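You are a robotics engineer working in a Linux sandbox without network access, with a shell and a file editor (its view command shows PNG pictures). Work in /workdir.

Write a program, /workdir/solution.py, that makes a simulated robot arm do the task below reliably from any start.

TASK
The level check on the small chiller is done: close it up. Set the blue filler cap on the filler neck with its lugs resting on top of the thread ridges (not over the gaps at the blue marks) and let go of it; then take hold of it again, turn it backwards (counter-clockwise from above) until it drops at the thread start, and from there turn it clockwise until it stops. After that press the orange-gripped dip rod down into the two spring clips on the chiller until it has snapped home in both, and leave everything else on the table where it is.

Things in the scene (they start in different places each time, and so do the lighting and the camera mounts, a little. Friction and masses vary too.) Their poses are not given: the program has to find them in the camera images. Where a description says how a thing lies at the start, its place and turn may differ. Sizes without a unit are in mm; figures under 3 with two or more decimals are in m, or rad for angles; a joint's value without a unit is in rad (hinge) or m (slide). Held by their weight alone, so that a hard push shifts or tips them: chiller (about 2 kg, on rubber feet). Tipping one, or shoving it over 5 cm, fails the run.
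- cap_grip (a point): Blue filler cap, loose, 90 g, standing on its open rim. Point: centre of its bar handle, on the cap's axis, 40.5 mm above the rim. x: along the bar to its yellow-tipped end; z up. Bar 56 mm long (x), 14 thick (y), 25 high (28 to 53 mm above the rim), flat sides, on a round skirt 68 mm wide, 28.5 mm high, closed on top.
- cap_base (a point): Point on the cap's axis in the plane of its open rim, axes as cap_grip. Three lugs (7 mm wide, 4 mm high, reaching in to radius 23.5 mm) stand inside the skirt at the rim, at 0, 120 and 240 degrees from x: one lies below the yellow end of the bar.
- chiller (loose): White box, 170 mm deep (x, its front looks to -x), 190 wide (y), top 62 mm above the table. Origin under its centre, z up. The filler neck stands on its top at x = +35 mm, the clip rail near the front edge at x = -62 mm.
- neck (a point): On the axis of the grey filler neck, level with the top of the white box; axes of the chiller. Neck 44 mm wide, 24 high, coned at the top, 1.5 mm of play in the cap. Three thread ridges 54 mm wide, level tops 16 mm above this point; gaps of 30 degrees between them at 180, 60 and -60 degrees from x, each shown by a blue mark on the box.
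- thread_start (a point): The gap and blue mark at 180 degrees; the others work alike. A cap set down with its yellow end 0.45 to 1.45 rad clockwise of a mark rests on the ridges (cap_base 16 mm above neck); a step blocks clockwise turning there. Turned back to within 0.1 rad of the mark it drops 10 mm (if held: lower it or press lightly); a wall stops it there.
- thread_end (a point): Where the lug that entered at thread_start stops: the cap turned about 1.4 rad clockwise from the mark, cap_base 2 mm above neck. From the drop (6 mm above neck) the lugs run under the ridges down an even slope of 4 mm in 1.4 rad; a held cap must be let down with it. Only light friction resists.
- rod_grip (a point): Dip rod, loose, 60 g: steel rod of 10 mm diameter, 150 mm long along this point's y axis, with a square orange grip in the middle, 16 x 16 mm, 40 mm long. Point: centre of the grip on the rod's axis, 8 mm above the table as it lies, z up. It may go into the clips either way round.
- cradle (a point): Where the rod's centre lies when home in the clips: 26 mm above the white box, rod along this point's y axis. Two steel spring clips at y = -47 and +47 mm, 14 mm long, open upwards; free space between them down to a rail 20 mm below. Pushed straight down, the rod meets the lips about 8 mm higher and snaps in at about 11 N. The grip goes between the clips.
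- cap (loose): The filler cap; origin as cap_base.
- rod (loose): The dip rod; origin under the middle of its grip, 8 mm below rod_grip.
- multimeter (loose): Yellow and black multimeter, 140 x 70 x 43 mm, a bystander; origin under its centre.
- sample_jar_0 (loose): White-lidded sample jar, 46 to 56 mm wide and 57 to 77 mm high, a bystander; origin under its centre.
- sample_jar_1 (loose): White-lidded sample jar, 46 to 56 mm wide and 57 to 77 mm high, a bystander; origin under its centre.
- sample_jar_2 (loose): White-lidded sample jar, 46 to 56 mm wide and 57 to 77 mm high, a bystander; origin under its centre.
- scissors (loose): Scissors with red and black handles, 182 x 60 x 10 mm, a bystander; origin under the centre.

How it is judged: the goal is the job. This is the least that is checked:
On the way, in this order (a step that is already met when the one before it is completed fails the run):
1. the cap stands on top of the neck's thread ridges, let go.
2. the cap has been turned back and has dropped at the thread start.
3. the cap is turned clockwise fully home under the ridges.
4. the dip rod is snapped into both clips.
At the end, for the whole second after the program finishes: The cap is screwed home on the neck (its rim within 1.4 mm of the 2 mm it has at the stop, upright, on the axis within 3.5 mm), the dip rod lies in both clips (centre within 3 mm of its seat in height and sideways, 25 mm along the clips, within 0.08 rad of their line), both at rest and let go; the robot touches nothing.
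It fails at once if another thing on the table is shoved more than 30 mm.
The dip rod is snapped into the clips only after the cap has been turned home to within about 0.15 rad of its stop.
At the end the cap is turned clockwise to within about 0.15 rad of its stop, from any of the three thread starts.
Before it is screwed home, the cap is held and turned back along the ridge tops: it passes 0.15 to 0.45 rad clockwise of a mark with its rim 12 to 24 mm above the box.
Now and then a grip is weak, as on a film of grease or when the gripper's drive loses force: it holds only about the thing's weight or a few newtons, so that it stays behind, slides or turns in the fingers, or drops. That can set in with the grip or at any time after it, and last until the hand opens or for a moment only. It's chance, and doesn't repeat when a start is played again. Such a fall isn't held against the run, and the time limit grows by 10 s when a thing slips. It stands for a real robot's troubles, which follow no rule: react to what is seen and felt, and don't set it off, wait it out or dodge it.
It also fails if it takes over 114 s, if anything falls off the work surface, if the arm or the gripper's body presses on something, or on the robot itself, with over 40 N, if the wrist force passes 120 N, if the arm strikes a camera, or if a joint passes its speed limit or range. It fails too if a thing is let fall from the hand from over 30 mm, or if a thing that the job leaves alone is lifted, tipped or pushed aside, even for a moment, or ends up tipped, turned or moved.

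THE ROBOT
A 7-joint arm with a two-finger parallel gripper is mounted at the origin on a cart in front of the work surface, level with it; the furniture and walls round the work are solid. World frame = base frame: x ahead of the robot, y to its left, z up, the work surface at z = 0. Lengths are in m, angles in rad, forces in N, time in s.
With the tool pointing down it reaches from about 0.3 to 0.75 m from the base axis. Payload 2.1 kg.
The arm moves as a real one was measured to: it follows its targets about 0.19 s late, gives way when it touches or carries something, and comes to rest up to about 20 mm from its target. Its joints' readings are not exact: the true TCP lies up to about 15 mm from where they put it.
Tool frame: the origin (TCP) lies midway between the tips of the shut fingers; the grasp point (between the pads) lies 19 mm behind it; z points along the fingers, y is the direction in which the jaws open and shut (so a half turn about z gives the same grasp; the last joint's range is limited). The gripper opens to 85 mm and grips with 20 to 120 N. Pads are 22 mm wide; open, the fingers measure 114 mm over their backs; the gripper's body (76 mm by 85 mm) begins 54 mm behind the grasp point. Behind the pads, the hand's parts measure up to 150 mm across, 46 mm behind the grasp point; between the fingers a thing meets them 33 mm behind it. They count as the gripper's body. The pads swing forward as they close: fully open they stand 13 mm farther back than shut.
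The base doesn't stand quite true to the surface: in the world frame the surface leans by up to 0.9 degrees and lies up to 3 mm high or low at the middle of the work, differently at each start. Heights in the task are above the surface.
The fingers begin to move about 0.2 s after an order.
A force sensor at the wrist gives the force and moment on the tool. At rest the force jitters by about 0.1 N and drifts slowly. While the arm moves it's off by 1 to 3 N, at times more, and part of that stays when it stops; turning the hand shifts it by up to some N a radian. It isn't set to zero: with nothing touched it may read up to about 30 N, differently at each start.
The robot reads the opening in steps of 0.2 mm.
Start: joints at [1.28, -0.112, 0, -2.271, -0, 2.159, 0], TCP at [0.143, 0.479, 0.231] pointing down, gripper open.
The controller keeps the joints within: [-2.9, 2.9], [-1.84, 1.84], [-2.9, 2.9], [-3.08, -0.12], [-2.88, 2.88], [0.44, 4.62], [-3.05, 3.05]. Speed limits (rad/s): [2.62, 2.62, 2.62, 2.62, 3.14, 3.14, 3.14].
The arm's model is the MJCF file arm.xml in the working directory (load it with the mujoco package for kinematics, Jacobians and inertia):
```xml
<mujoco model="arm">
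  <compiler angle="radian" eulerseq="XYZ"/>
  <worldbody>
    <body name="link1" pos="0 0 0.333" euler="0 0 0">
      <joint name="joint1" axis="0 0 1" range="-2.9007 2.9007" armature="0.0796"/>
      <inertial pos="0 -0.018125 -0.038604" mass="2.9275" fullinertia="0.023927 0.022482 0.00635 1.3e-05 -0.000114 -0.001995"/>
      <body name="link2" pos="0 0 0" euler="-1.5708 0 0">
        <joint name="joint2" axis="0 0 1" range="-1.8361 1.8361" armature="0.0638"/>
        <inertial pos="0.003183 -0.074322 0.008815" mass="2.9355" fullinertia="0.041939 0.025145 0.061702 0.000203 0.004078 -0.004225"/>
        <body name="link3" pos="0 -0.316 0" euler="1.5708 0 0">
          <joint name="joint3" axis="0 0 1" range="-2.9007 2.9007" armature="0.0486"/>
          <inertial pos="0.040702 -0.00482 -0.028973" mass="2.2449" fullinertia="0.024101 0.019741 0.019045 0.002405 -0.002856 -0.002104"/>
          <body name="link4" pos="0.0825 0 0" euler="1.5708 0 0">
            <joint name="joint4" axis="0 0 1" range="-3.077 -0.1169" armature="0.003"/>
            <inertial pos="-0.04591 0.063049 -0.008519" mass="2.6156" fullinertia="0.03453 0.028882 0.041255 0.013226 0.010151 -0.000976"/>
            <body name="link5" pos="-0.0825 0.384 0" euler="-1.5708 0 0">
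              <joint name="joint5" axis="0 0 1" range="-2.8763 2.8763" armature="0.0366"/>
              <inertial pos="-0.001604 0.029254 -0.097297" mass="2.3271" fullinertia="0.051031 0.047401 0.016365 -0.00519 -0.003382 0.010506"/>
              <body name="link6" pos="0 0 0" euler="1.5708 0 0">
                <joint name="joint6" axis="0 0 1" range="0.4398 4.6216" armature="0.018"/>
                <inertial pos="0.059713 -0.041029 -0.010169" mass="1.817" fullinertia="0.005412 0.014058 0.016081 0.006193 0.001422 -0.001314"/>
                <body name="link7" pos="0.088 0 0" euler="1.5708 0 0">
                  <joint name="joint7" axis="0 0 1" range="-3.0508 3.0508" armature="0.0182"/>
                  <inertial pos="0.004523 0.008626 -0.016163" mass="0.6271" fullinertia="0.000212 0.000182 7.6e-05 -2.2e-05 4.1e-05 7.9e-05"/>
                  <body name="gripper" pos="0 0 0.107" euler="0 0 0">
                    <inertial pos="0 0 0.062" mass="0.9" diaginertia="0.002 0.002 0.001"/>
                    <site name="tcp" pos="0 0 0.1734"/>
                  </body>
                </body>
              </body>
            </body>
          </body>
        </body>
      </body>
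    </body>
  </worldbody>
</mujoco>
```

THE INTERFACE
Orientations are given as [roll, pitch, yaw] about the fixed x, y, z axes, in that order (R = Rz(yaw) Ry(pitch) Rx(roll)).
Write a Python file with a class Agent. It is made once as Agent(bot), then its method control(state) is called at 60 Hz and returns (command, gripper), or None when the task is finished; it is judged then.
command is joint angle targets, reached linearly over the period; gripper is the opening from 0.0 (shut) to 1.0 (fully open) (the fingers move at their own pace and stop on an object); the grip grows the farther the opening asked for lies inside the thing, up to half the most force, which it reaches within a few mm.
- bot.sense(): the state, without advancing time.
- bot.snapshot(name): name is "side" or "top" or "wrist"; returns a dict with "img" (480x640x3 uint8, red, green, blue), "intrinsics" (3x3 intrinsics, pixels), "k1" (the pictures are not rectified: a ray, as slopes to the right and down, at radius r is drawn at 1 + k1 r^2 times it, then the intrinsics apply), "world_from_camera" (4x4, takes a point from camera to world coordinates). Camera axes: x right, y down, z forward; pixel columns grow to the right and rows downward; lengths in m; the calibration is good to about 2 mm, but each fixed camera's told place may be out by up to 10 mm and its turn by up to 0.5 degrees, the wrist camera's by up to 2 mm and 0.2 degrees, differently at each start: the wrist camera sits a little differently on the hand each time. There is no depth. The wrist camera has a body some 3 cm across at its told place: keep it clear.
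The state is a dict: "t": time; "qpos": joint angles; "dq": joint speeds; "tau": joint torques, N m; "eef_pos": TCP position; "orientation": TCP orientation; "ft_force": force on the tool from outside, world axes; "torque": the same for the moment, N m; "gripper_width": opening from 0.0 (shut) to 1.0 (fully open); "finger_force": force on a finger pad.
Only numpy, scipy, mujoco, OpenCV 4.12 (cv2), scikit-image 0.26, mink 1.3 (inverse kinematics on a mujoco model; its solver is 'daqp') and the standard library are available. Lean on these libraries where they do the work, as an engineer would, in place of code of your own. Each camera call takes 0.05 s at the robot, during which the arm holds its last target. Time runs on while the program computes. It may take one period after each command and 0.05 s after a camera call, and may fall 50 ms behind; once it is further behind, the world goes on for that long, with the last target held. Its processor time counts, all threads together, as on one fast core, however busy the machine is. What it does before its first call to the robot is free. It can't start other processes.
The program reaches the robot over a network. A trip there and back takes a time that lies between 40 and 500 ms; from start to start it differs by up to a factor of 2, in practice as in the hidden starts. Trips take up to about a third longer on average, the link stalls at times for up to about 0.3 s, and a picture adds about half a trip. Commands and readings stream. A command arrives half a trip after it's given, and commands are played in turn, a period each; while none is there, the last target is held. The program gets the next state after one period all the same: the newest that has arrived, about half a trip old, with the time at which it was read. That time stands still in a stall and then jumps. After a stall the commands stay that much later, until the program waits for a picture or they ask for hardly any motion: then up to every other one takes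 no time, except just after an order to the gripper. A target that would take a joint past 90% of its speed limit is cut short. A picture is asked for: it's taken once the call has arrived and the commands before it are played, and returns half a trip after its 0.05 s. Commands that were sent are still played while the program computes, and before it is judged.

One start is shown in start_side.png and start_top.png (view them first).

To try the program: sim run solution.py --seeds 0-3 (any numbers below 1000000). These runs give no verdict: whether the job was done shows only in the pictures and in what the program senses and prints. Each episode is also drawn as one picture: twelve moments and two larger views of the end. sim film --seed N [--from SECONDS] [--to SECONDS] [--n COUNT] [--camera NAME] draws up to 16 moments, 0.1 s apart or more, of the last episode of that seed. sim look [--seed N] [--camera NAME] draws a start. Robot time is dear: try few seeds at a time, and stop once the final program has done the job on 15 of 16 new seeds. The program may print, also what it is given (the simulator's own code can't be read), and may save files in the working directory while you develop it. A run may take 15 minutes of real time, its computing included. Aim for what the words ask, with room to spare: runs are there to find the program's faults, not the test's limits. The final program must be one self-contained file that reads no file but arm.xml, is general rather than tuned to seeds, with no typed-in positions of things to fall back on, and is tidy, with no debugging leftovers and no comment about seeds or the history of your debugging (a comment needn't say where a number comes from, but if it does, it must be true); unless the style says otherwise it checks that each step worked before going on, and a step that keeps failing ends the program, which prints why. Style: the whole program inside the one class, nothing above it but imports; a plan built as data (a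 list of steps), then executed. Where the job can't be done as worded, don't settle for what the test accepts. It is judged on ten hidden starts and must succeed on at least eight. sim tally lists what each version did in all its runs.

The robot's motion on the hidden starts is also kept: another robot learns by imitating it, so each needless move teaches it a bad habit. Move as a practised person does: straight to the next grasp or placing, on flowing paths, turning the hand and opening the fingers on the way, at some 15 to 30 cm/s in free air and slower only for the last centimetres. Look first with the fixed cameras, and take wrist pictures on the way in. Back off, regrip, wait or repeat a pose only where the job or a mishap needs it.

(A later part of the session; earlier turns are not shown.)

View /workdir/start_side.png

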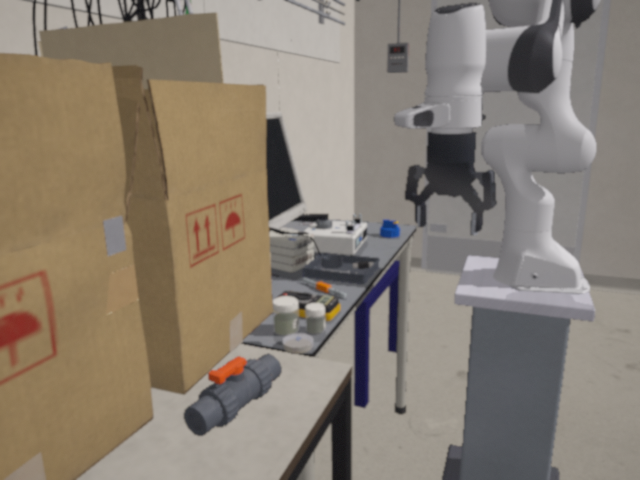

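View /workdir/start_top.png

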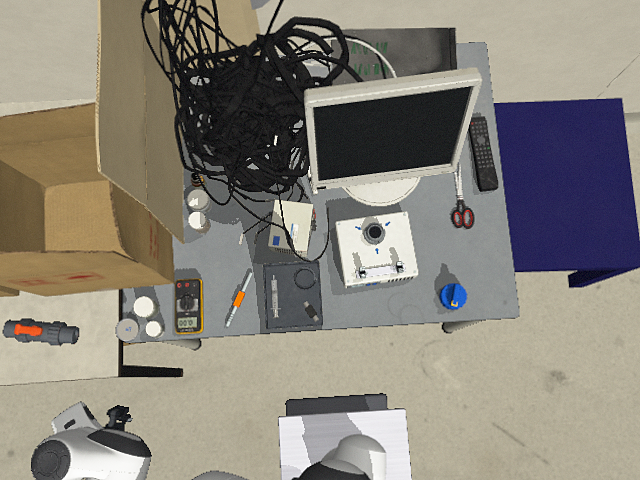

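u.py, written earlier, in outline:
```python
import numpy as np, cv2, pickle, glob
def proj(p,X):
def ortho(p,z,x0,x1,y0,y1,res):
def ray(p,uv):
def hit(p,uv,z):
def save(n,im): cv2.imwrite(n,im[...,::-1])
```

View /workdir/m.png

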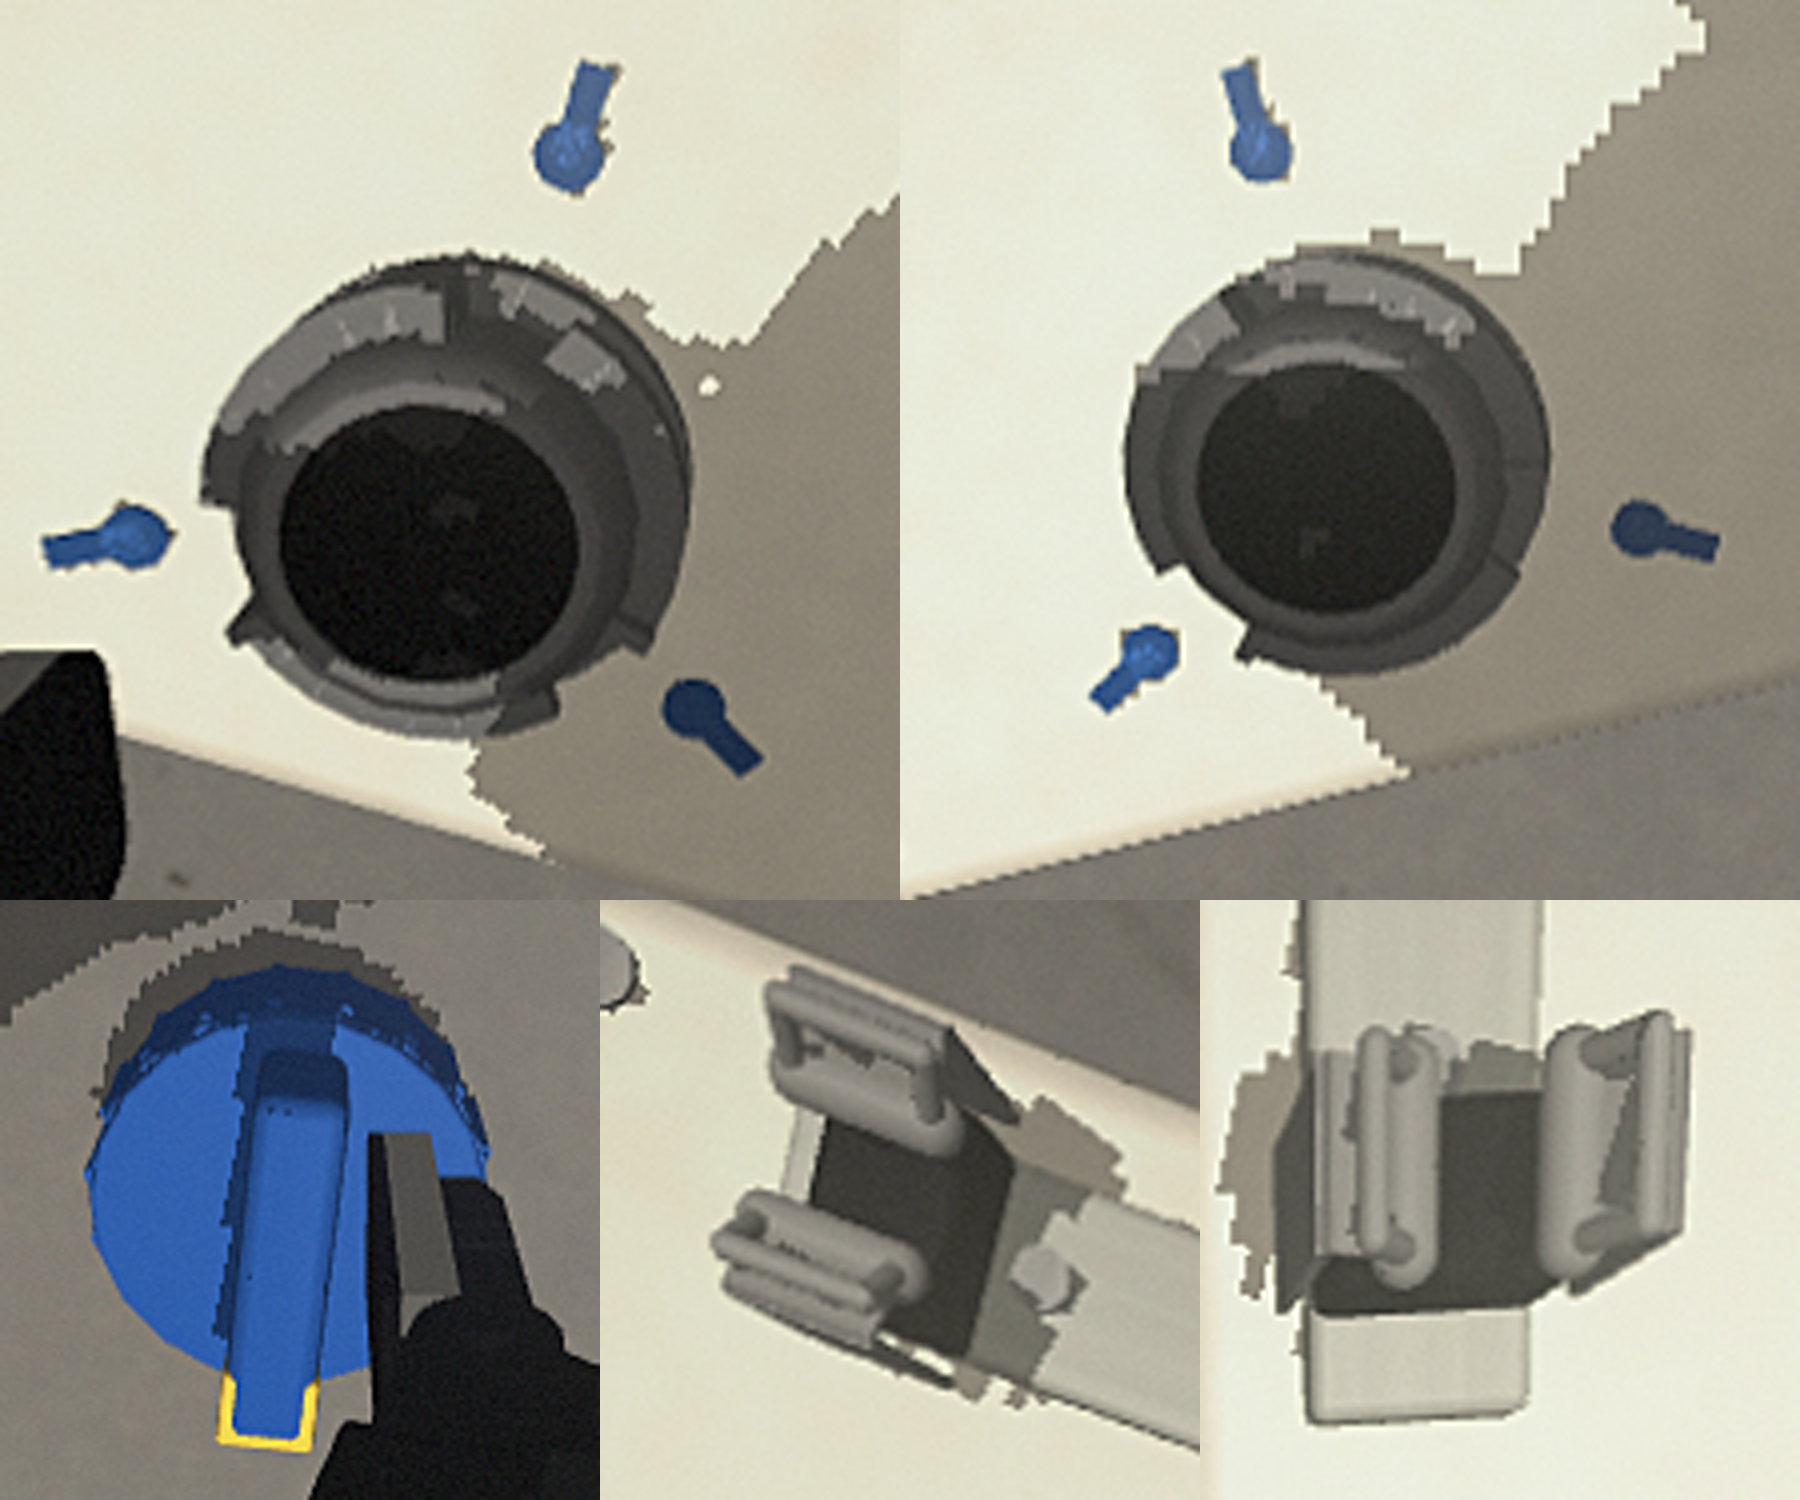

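```bash
cd /workdir; cat > a3.py <<'E'
from u import *
from scipy.optimize import least_squares
from scipy.spatial.transform import Rotation as Rot
from skimage.measure import find_contours
from scipy.ndimage import map_coordinates
log,pics=pickle.load(open('d/p1.pkl','rb'))
obs=[]
for p in pics[3:7]:
    f=p['img'].astype(np.float32); s=f.sum(2)+30
    blue=(f[...,2]-f[...,0])/s
    n,lab,st,cen=cv2.connectedComponentsWithStats((blue>.1).astype(np.uint8))
    c=np.array([.525,-.10,.062]); ms=[]
    for k in range(3):
        a=.33+np.pi+k*2*np.pi/3
        u=proj(p,c+.043*np.array([np.cos(a),np.sin(a),0])); j=np.linalg.norm(cen-u,axis=1).argmin(); ms.append(cen[j])
    u=proj(p,c+[0,0,.024]); g=f.mean(2)
    n,lab,st,cen=cv2.connectedComponentsWithStats((g<34).astype(np.uint8)); j=np.linalg.norm(cen-u,axis=1).argmin()
    u=cen[j];R=np.sqrt(st[j,4]/np.pi);pts=[]
    for a in np.arange(0,6.28,.15):
        r=np.arange(R-4,R+4,.25);d=np.array([np.cos(a),np.sin(a)]);P=u+r[:,None]*d
        v=map_coordinates(cv2.GaussianBlur(g,(0,0),.7),P[:,::-1].T,order=3);pts.append(P[np.gradient(v).argmax()])
    obs.append((p,np.array(ms),np.array(pts)))
def res(x,r,rb,h,o):
    p,ms,pts=o;R=Rot.from_euler('xyz',x[3:]).as_matrix()
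    a=np.pi+np.arange(3)*2*np.pi/3
    e=(proj(p,x[:3]+np.c_[r*np.cos(a),r*np.sin(a),0*a]@R.T)-ms).ravel()
    oo,d=ray(p,pts);oo=(oo-x[:3])@R;d=d@R;P=oo+d*((h-oo[2])/d[:,2:])
    return np.r_[e,(np.linalg.norm(P[:,:2],axis=1)-rb)*1500*.3]
x0=np.array([.525,-.1,.062,0,0,.33])
s=least_squares(lambda v:np.concatenate([res(v[:6],*v[6:],o) for o in obs]),np.r_[x0,.043,.016,.024]);print(s.x,s.fun.std())
s=least_squares(lambda v:np.concatenate([res(np.r_[v[5+3*i:8+3*i],v[:3]],*v[3:5],.024,o) for i,o in enumerate(obs)]),np.r_[0,0,.33,.043,.016,np.tile(x0[:3],4)]);print(s.x,s.fun.std())
for r,rb in [(s.x[3],s.x[4])]:
  for o in obs:
    t=least_squares(lambda v:res(v,r,rb,.024,o),x0);print(t.x,t.fun.std())
save('m.png',np.hstack([ortho(p,.062,.40,.62,-.24,.02,.0003) for p in (pics[4],pics[6])]))
E
python a3.py; for s in $(seq 7 42); do sim look --seed $s --camera top >/dev/null; done; ls pics | wc -l
```

View /workdir/m.png

```text
[ 0.5379 -0.1151  0.0703 -0.0842 -0.1918  0.3433  0.0379  0.0162  0.0772] 4.126078112627178
[-0.0746 -0.3334  0.3638  0.0111  0.0078  0.4683 -0.0885  0.283   0.4707 -0.0908  0.2819  0.5077 -0.0939  0.2408  0.4908 -0.1183  0.1943] 3.027714281787163
[ 0.4681 -0.0883  0.2838 -0.2257 -0.3632  0.4877] 1.818078160847313
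[ 0.4706 -0.0907  0.2824 -0.2283 -0.3594  0.4697] 1.5844307828188173
[ 0.5079 -0.0938  0.2412  0.0414 -0.0836  0.2517] 0.0842068236796353
[ 0.4888 -0.1185  0.2002  0.1961 -0.0617  0.3389] 4.3042628811066574
47
```

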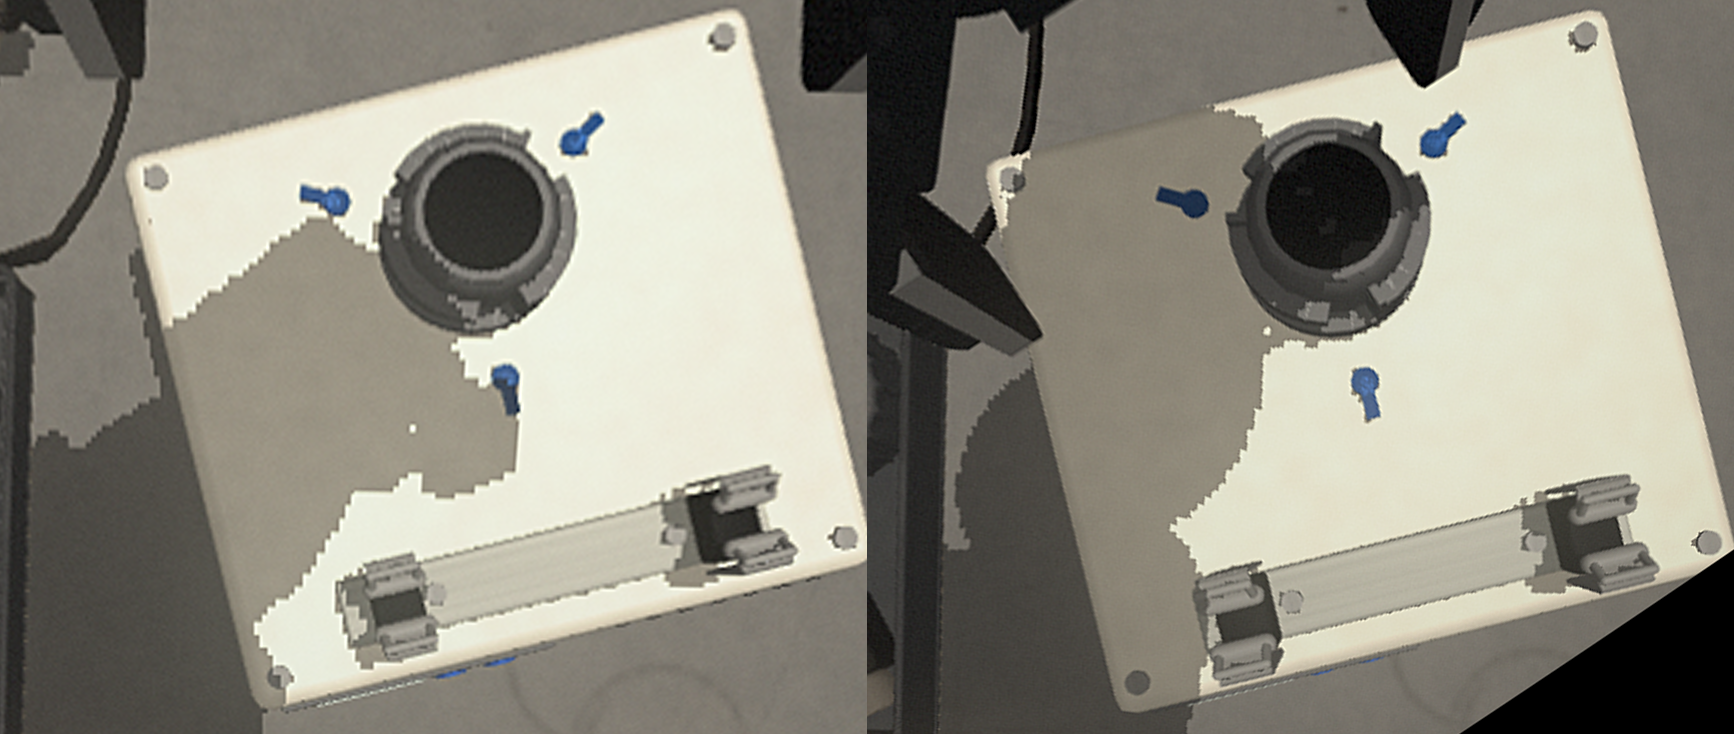

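```bash
cd /workdir; python - <<'E'
s=open('a3.py').read()
s=s.replace("n,lab,st,cen=cv2.connectedComponentsWithStats((g<34).astype(np.uint8)); j=np.linalg.norm(cen-u,axis=1).argmin()\n    u=cen[j];R=np.sqrt(st[j,4]/np.pi);pts=[]",
"cc=np.mean([hit(p,m,.062) for m in ms],0);u=proj(p,cc+[0,0,.024]);R=.0165*343.6/(p['world_from_camera'][2,3]-.086);pts=[];g=np.log(g+5)")
s=s[:s.index("save(")]
open('a3.py','w').write(s)
E
python a3.py
python - <<'E'
import cv2,numpy as np
im=[cv2.imread(f'/workdir/pics/look_{i}.png')[150:350,140:540] for i in range(9,45)]
cv2.imwrite('/workdir/m.png',np.vstack([np.hstack(im[i:i+4]) for i in range(0,36,4)]))
E
```

View /workdir/m.png

```text
[ 0.5374 -0.115   0.0744  0.0512 -0.0186  0.3373  0.0382  0.0174  0.0265] 4.31140148937745
[-0.097  -0.2333  0.3509  0.0035  0.0031  0.4522 -0.0815  0.3338  0.4547 -0.0841  0.3331  0.4994 -0.0878  0.2811  0.4729 -0.1215  0.2445] 3.038917966627744
[ 0.452  -0.0814  0.334  -0.2619 -0.3772  0.4934] 1.784010499891357
[ 0.4546 -0.084   0.3334 -0.2497 -0.3725  0.4744] 1.5554580390971962
[ 0.4994 -0.0878  0.2811 -0.3041 -0.2276  0.2763] 0.6930137415389862
[ 0.4729 -0.1214  0.2444 -0.1613 -0.3628  0.3091] 4.997768458843105
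```

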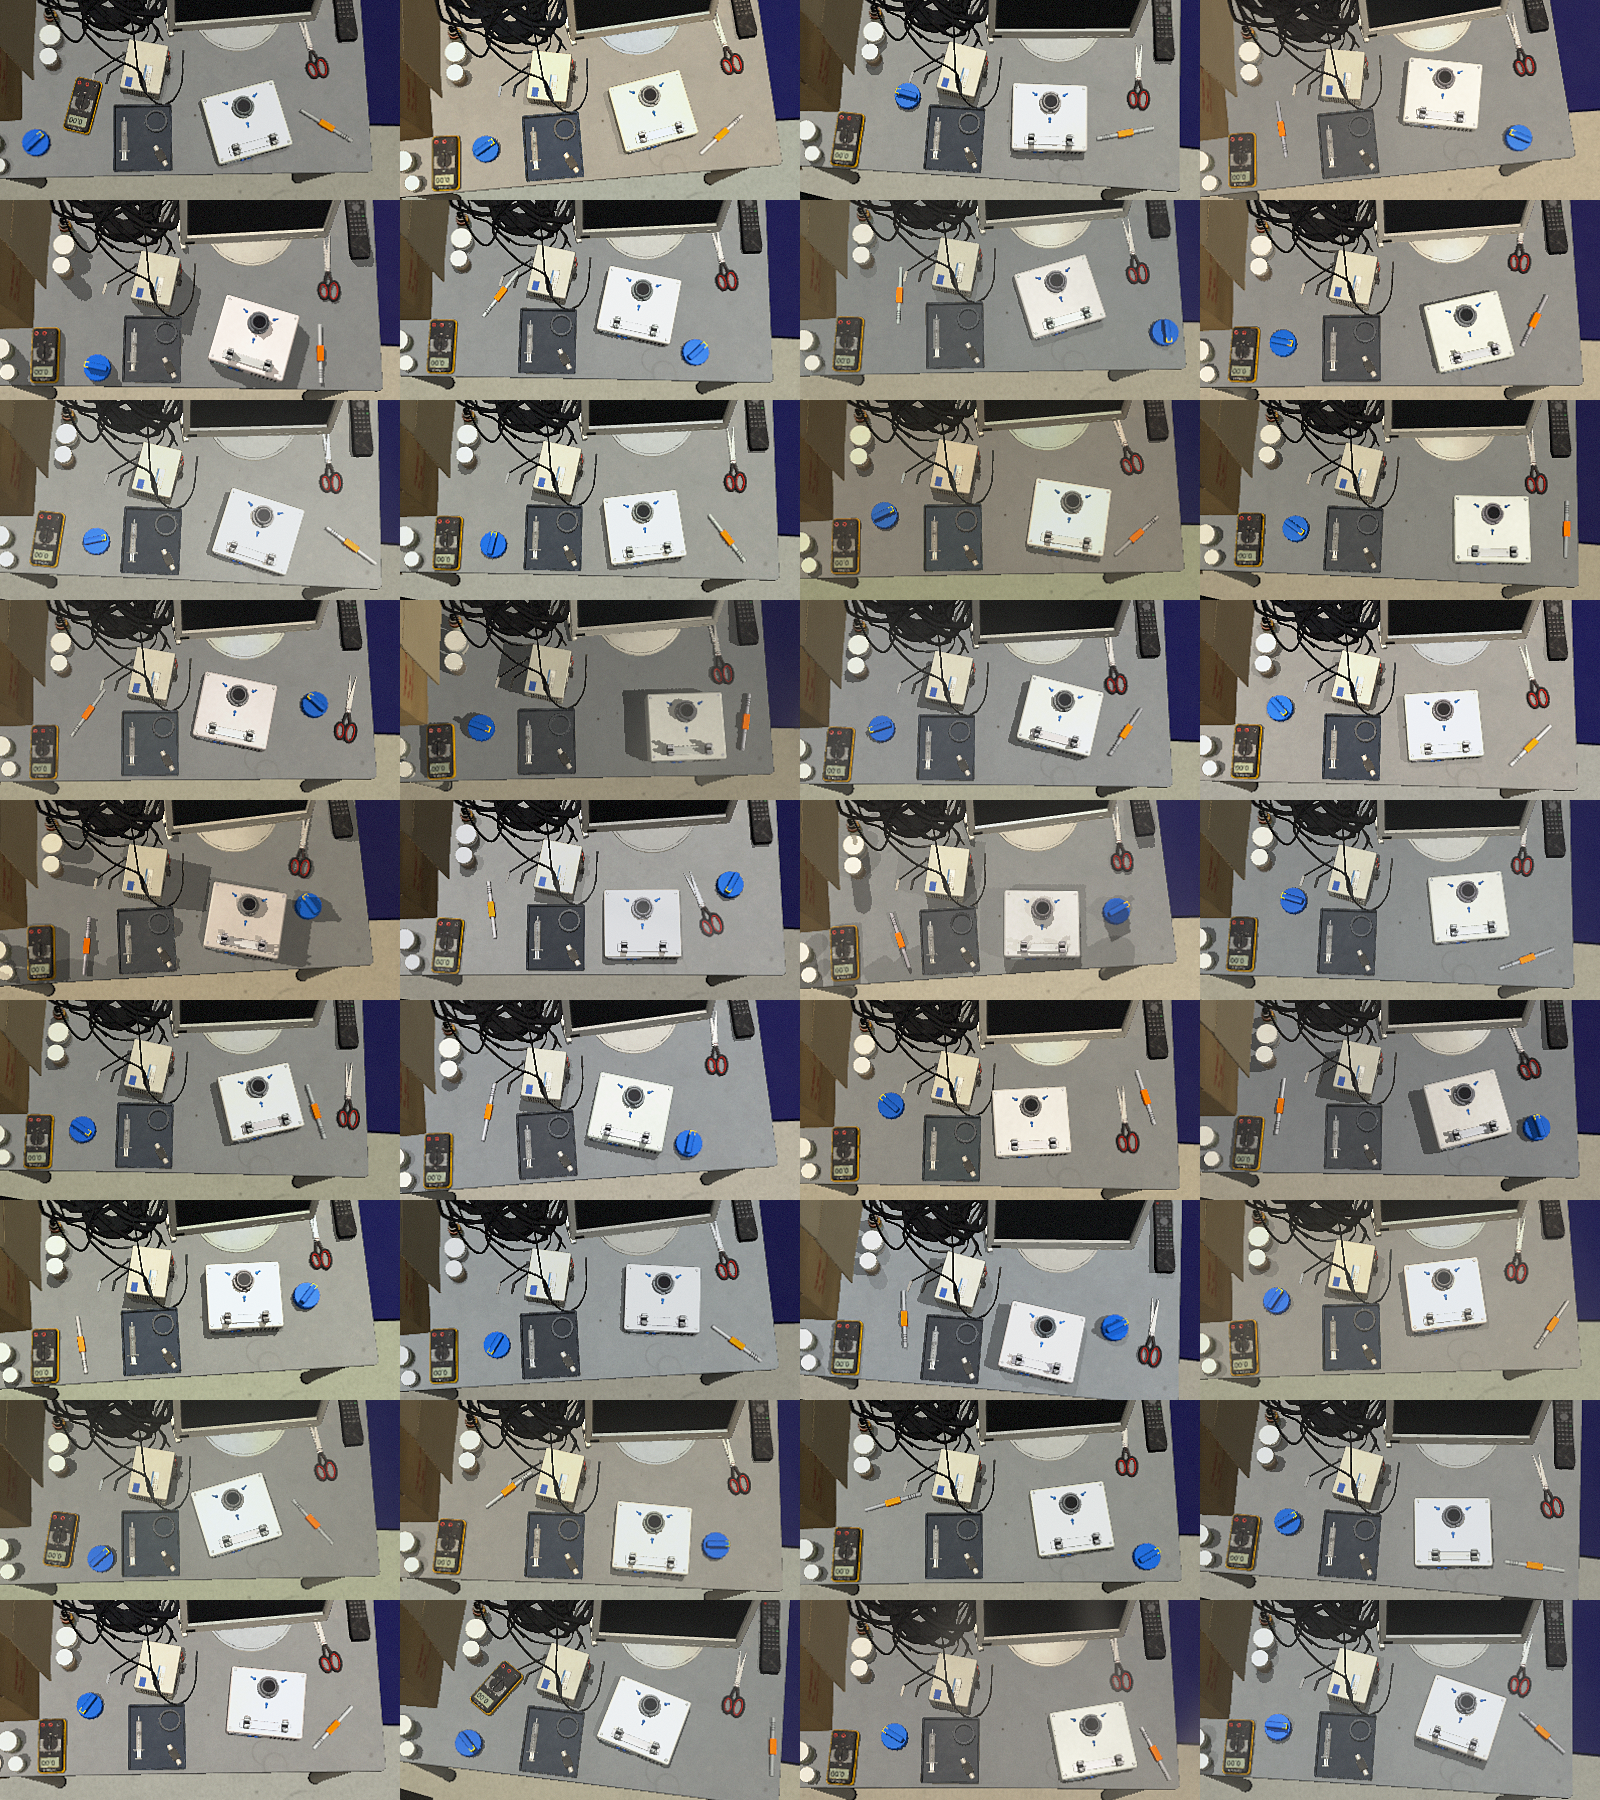

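```bash
cd /workdir; cat > probe2.py <<'E'
import numpy as np, pickle, time, mujoco, mink
from scipy.spatial.transform import Rotation as Rot
class Agent:
    KQ=np.array([40,30,50,25,35,25,10.]);DQ=np.array([4,6,5,5,3,2,1.])
    KX=np.array([400,400,400,15,15,15.]);DX=np.array([37,37,37,2,2,2.])
    FR=np.array([.85,1.15,.7,.93,.6,.72,.535]);BI=np.array([-.15,-1.55,.1,.68,0,-.2,0])
    def __init__(s,bot):
        s.m=mujoco.MjModel.from_xml_path('arm.xml'); s.cfg=mink.Configuration(s.m)
        s.task=mink.FrameTask('tcp','site',1.0,1.0); s.post=mink.PostureTask(s.m,cost=[0,0,1,0,0,0,0]); s.post.set_target(np.zeros(7))
        s.bot=bot; s.g=None; s.log=[]; s.pics=[]; s.w=1.0; s.v=np.zeros(7); s.j3=0
    def cmd(s,x):
        R=Rot.from_rotvec([x[3],x[4],0])*Rot.from_euler('xz',[np.pi,x[5]])
        s.task.set_target(mink.SE3.from_rotation_and_translation(mink.SO3.from_matrix(R.as_matrix()),x[:3]))
        s.post.set_target(np.r_[0,0,x[6],0,0,0,0])
        q0=s.cfg.q.copy()
        for _ in range(2): s.cfg.integrate_inplace(mink.solve_ik(s.cfg,[s.task,s.post],1.0,'daqp',1e-9,limits=[]),1.0)
        q=s.cfg.q.copy();v=(q-q0)*60;a=(v-s.v)*60;s.v=v
        d=s.cfg.data;J=np.zeros((6,7));mujoco.mj_jacBody(s.m,d,J[:3],J[3:],s.m.body('gripper').id)
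        mujoco.mj_makeM(s.m,d);Ma=np.zeros(7);mujoco.mj_mulM(s.m,d,Ma,a)
        K=np.diag(s.KQ)+J.T*s.KX@J;D=np.diag(s.DQ)+J.T*s.DX@J
        return q+np.linalg.solve(K,D@v+Ma+s.BI+s.FR*np.tanh(v/.004))
    def mv(s,*legs,hold=.8):
        P=[s.x];T=[0]
        for p,v in legs:
            p=np.r_[p,np.zeros(7-len(p))];T.append(T[-1]+max(np.linalg.norm(p[:3]-P[-1][:3])/v,np.abs(p-P[-1])[3:].max()/1.2,.3));P.append(p)
        n=31;w=np.hanning(n+2)[1:-1];w/=w.sum();t=np.arange(-n+1,T[-1]*60+n)/60
        X=np.array([np.convolve(np.interp(t,T,c),w,'valid') for c in np.array(P).T]).T
        for x in X: s.x=x; yield s.cmd(x)
        for i in range(int(hold*60)): yield s.cmd(s.x)
    def pic(s):
        p=s.bot.snapshot('wrist'); p['st']=s.bot.sense(); p['n']=len(s.log); s.pics.append(p)
    def run(s):
        s.cfg.update(s.st['qpos']); s.x=np.r_[s.st['eef_pos'],0,.003,1.28,0]
        s.pics.append(s.bot.snapshot('top'))
        yield from s.mv(([.42,.25,.16,0,0,.5],.25))
        yield from s.mv(([.44,.24,.13,.05,0,.5],.15),([.44,.24,.10,.1,0,.5,.05],.04))
        yield from s.mv(([.44,.24,.18,0,0,.5],.2),([.54,-.07,.18,-.05,0,1.5],.25),hold=0);s.pic()
        yield from s.mv(([.54,-.15,.16,0,0,1.5],.15),([.54,-.15,.13,0,0,1.5],.04));s.pic()
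        yield from s.mv(([.54,-.15,.18,0,0,1.5],.15),([.58,-.15,.16,0,0,0],.15),([.58,-.15,.13,0,0,0],.04));s.pic()
        yield from s.mv(([.58,-.15,.18,0,0,0],.15),([.42,-.38,.18,0.02,0,-1],.25),([.42,-.38,.12,0.02,0,-1,-.05],.04))
        yield from s.mv(([.42,-.38,.18,0,0,-1],.15),([.48,-.23,.16,0,0,-1.5],.25),hold=0);s.pic()
        yield from s.mv(([.48,-.15,.16,0,0,-1.5],.15),([.48,-.15,.13,0,0,-1.5],.04));s.pic()
    def control(s,st):
        s.st=st
        if s.g is None: s.g=s.run()
        q=next(s.g,None)
        if q is None:
            pickle.dump((s.log,s.pics),open('d/p2_%.2f.pkl'%s.pics[0]['world_from_camera'][0,3],'wb')); return None
        s.log.append((dict(st),q,s.cfg.q.copy(),s.x.copy()))
        return q,s.w
E
sim run probe2.py --seeds 2-4; ls d
cat > a4.py <<'E'
from u import *
import mujoco,sys
m=mujoco.MjModel.from_xml_path('arm.xml');d=mujoco.MjData(m)
KQ=np.array([40,30,50,25,35,25,10.]);DQ=np.array([4,6,5,5,3,2,1.]);KX=np.array([400,400,400,15,15,15.]);DX=np.array([37,37,37,2,2,2.])
pan=[]
for f in sorted(glob.glob('d/p2*')):
    log,pics=pickle.load(open(f,'rb'))
    G=lambda k:np.array([l[0][k] for l in log])
    t=G('t');q=G('qpos');dq=G('dq');tau=G('tau');qc=np.array([l[1] for l in log]);qr=np.array([l[2] for l in log]);x=np.array([l[3] for l in log])
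    n=np.arange(len(t))/60;lag=[];fr=[]
    tu,iu=np.unique(t,return_index=True);from scipy.ndimage import gaussian_filter1d as gf
    acc=np.array([np.interp(t,tu,gf(np.gradient(dq[iu,j],tu),1.5)) for j in range(7)]).T
    for i in range(len(t)):
        d.qpos[:]=q[i];d.qvel[:]=dq[i];mujoco.mj_forward(m,d);J=np.zeros((6,7));mujoco.mj_jacBody(m,d,J[:3],J[3:],8)
        K=np.diag(KQ)+J.T*KX@J;D=np.diag(DQ)+J.T*DX@J;Ma=np.zeros(7);mujoco.mj_mulM(m,d,Ma,acc[i])
        fr.append(tau[i]-d.qfrc_bias-Ma)
        qe=q[i]+np.linalg.solve(K,tau[i]-d.qfrc_bias+D@dq[i])
        a=max(0,i-60);dd=np.linalg.norm(qc[a:i+1]-qe,axis=1);lag.append(i-a-dd.argmin())
        if i>45 and np.abs(qc[i-44:i]-qc[i-1]).max()<1e-4 and (i+1==len(t) or np.abs(qc[i+1]-qc[i]).max()>1e-5 and np.abs(qc[i-1]-qc[i]).max()<1e-5) or any(p['n']==i+1 for p in pics[1:]) and np.abs(dq[i]).max()<.02:
            print(i,'err mm',(G('eef_pos')[i]-x[i-1,:3])*1e3,'K e',K@(qr[i-1]-q[i]),'off',K@(qc[i-1]-q[i])-tau[i]+d.qfrc_bias)
    fr=np.array(fr);lag=np.array(lag);L=int(np.median(lag[np.abs(dq).max(1)>.2]));print(f,'lag',L)
    for nm,sg in (('+',1),('-',-1)):
        print(nm,np.array([np.median(fr[(sg*dq[:,j]>.012)&(sg*dq[:,j]<.15),j]) for j in range(7)]),np.array([np.median(fr[(sg*dq[:,j]>.15),j]) for j in range(7)]))
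    pan+=[('xerr',n[L:],np.clip(G('eef_pos')[L:]-x[:-L,:3],-.008,.008)),('fr1-4',n,np.clip(fr[:,:4],-3,3)),('fr567',n,fr[:,4:])]
plot('m.png',pan)
E
python a4.py 2>/dev/null
```

View /workdir/m.png

```text
seed 2: ran (27.57 s, 0.05 s of it while the program computed)
  peaks (forces smoothed over 0.04 s; joint_speed as a share of its limit): {'wrist_N': 2.04, 'joint_speed': 0.4}
seed 3: ran (26.29 s)
  peaks (forces smoothed over 0.04 s; joint_speed as a share of its limit): {'wrist_N': 2.08, 'joint_speed': 0.4}
seed 4: ran (27.78 s)
  peaks (forces smoothed over 0.04 s; joint_speed as a share of its limit): {'wrist_N': 1.99, 'joint_speed': 0.39}
seed 2 drawn, picture: /workdir/pics/film_6_2.png
seed 3 drawn, picture: /workdir/pics/film_6_3.png
seed 4 drawn, picture: /workdir/pics/film_6_4.png
3 run
p0_1799213874458.pkl
p0_1799213874753.pkl
p1.pkl
p2_0.22.pkl
p2_0.23.pkl
p2_0.26.pkl
167 err mm [-0.6688  0.6696  0.3099] K e [-0.2876  0.0963 -0.1365 -0.0098 -0.0063  0.0159 -0.0169] off [-0.1269  0.1615 -0.1231  0.3662  0.0221  0.0797  0.0026]
309 err mm [-0.3099 -0.0391  0.3917] K e [-0.2839  0.1051  0.1111 -0.0336  0.1196  0.0544  0.0126] off [-0.0939  0.0766 -0.1174  0.4352  0.021   0.0781  0.0123]
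599 err mm [-1.3844  0.5704 -0.6288] K e [-0.3047 -0.2404  0.0841  0.2548  0.061   0.2556  0.0172] off [0.2686 0.0827 0.1943 0.3583 0.0116 0.0807 0.0101]
600 err mm [-1.3879  0.5708 -0.6335] K e [-0.3048 -0.2417  0.084   0.2561  0.0613  0.256   0.0172] off [0.2644 0.0798 0.1888 0.3552 0.0175 0.0816 0.0082]
818 err mm [-0.5369 -0.99   -0.3812] K e [ 0.1348 -0.1279  0.4329  0.0885  0.0243  0.0512 -0.0845] off [0.2922 0.0973 0.1769 0.3368 0.0118 0.0739 0.0011]
819 err mm [-0.5361 -0.992  -0.3813] K e [ 0.1355 -0.1279  0.4334  0.0883  0.0242  0.0511 -0.0847] off [0.2884 0.093  0.1747 0.3434 0.0122 0.0821 0.0072]
1076 err mm [-0.1293 -0.0519 -0.1151] K e [-0.0062 -0.0348 -0.1655  0.0241  0.1596  0.0074 -0.0108] off [0.4615 0.0065 0.3508 0.2988 0.007  0.06   0.0019]
1326 err mm [-0.1311  1.3352  0.2039] K e [ 0.0356  0.0561 -0.106   0.0454 -0.3745  0.0633 -0.0132] off [ 0.2394  0.084   0.2218  0.3689  0.0103  0.0715 -0.0063]
d/p2_0.22.pkl lag 23
+ [ 0.3313 -0.5876  0.9807  1.4793  0.6895  0.4909  0.5227] [ 0.2878 -0.5257     nan  1.3598  0.6859  0.4764  0.4952]
- [-1.1302 -2.8679 -1.0271 -0.419  -0.9557 -0.9158 -0.5361] [-1.1367 -2.9211     nan -0.3411 -0.9115 -0.9624 -0.5208]
167 err mm [-0.6494  0.6418  0.2748] K e [-0.2874  0.0862 -0.1185 -0.0047 -0.0058  0.0161 -0.0154] off [ 0.2001  0.0033  0.2099  0.2676  0.0064  0.0671 -0.0053]
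309 err mm [-0.2336  0.0953  0.4472] K e [-0.2658  0.1271  0.0611 -0.0488  0.1008  0.0255  0.0194] off [ 0.2339 -0.0749  0.2     0.3092  0.0056  0.0591  0.0158]
599 err mm [-1.3908  0.6217 -0.7485] K e [-0.3135 -0.2747  0.0721  0.2779  0.0561  0.2572  0.0234] off [ 0.3711 -0.1595  0.2877  0.1846  0.0025  0.0513  0.0031]
600 err mm [-1.3915  0.6251 -0.7511] K e [-0.3142 -0.2754  0.0714  0.2786  0.056   0.2574  0.0234] off [ 0.3722 -0.1624  0.2896  0.182   0.0091  0.0533  0.0029]
818 err mm [-0.4898 -0.8608 -0.3888] K e [ 0.0925 -0.1311  0.3937  0.0868  0.0226  0.0512 -0.0678] off [ 0.4111 -0.1481  0.2766  0.1744  0.0033  0.0461  0.0059]
819 err mm [-0.4942 -0.8629 -0.3936] K e [ 0.0934 -0.1326  0.3945  0.0881  0.0227  0.0516 -0.0679] off [ 0.4217 -0.1394  0.2795  0.1765  0.0036  0.047   0.0024]
1076 err mm [-0.1449 -0.0337 -0.1337] K e [-0.007  -0.0418 -0.1663  0.029   0.1596  0.0122 -0.0107] off [ 0.3426 -0.2296  0.2467  0.1189 -0.0001  0.037   0.0035]
1326 err mm [-0.117   1.3244  0.1957] K e [ 0.0356  0.0526 -0.1074  0.0428 -0.3715  0.0631 -0.0134] off [ 0.3181 -0.1833  0.301   0.1804  0.0012  0.0419  0.0002]
d/p2_0.23.pkl lag 33
+ [ 0.335  -0.373   0.6135  1.6163  0.7009  0.5109  0.5206] [ 0.2998 -0.3439     nan  1.4033  0.6969  0.5022  0.4972]
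- [-1.4526 -2.6348 -0.9598 -0.3043 -0.9392 -0.9003 -0.534 ] [-1.3616 -2.6529     nan -0.2689 -0.9033 -0.922  -0.5167]
167 err mm [-0.6978  0.502   0.507 ] K e [-0.2572  0.1587 -0.0416 -0.0196 -0.0244  0.0195 -0.0586] off [ 0.0702 -0.3495  0.0763  0.0594  0.003   0.0287  0.0051]
309 err mm [-0.2852  0.027   0.3223] K e [-0.299   0.0815  0.1028 -0.0387  0.1222  0.0571  0.0113] off [ 0.049  -0.3592  0.039   0.0598  0.0064  0.0313  0.0138]
599 err mm [-1.4227  0.4104 -0.6751] K e [-0.3085 -0.255   0.17    0.2601  0.0616  0.2567  0.0173] off [-0.1758 -0.3011 -0.186   0.0871  0.002   0.0346  0.0041]
600 err mm [-1.4224  0.4101 -0.678 ] K e [-0.3083 -0.2557  0.1702  0.2607  0.0615  0.2565  0.0173] off [-0.1775 -0.3053 -0.1845  0.0811  0.0054  0.0363  0.0057]
818 err mm [-0.5417 -1.0713 -0.3951] K e [ 0.0907 -0.1331  0.4867  0.0871  0.0329  0.0512 -0.0675] off [-0.186  -0.2819 -0.2006  0.0793  0.0055  0.0284  0.0042]
819 err mm [-0.545  -1.0712 -0.3987] K e [ 0.091  -0.1342  0.487   0.0882  0.0328  0.0516 -0.0676] off [-0.1829 -0.2895 -0.2091  0.0825 -0.0034  0.0317  0.0027]
1076 err mm [-0.135  -0.0406 -0.1174] K e [-0.0075 -0.0375 -0.1665  0.0239  0.1596  0.0118 -0.0106] off [-0.3001 -0.239  -0.2949  0.1274  0.006   0.0334  0.0076]
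1326 err mm [-0.0936  1.3764  0.1923] K e [ 0.0215  0.0511 -0.1161  0.0417 -0.3747  0.0632 -0.0142] off [-0.1503 -0.3139 -0.1518  0.0803  0.0092  0.0329 -0.0058]
d/p2_0.26.pkl lag 36
+ [ 0.8957 -0.2412  0.9132  1.7174  0.705   0.5314  0.5245] [0.755  0.0292    nan 1.5745 0.7126 0.5269 0.4957]
- [-1.2036 -2.54   -0.468  -0.209  -0.9301 -0.8938 -0.5373] [-1.1012 -2.5939     nan -0.1242 -0.8986 -0.9104 -0.5194]
```

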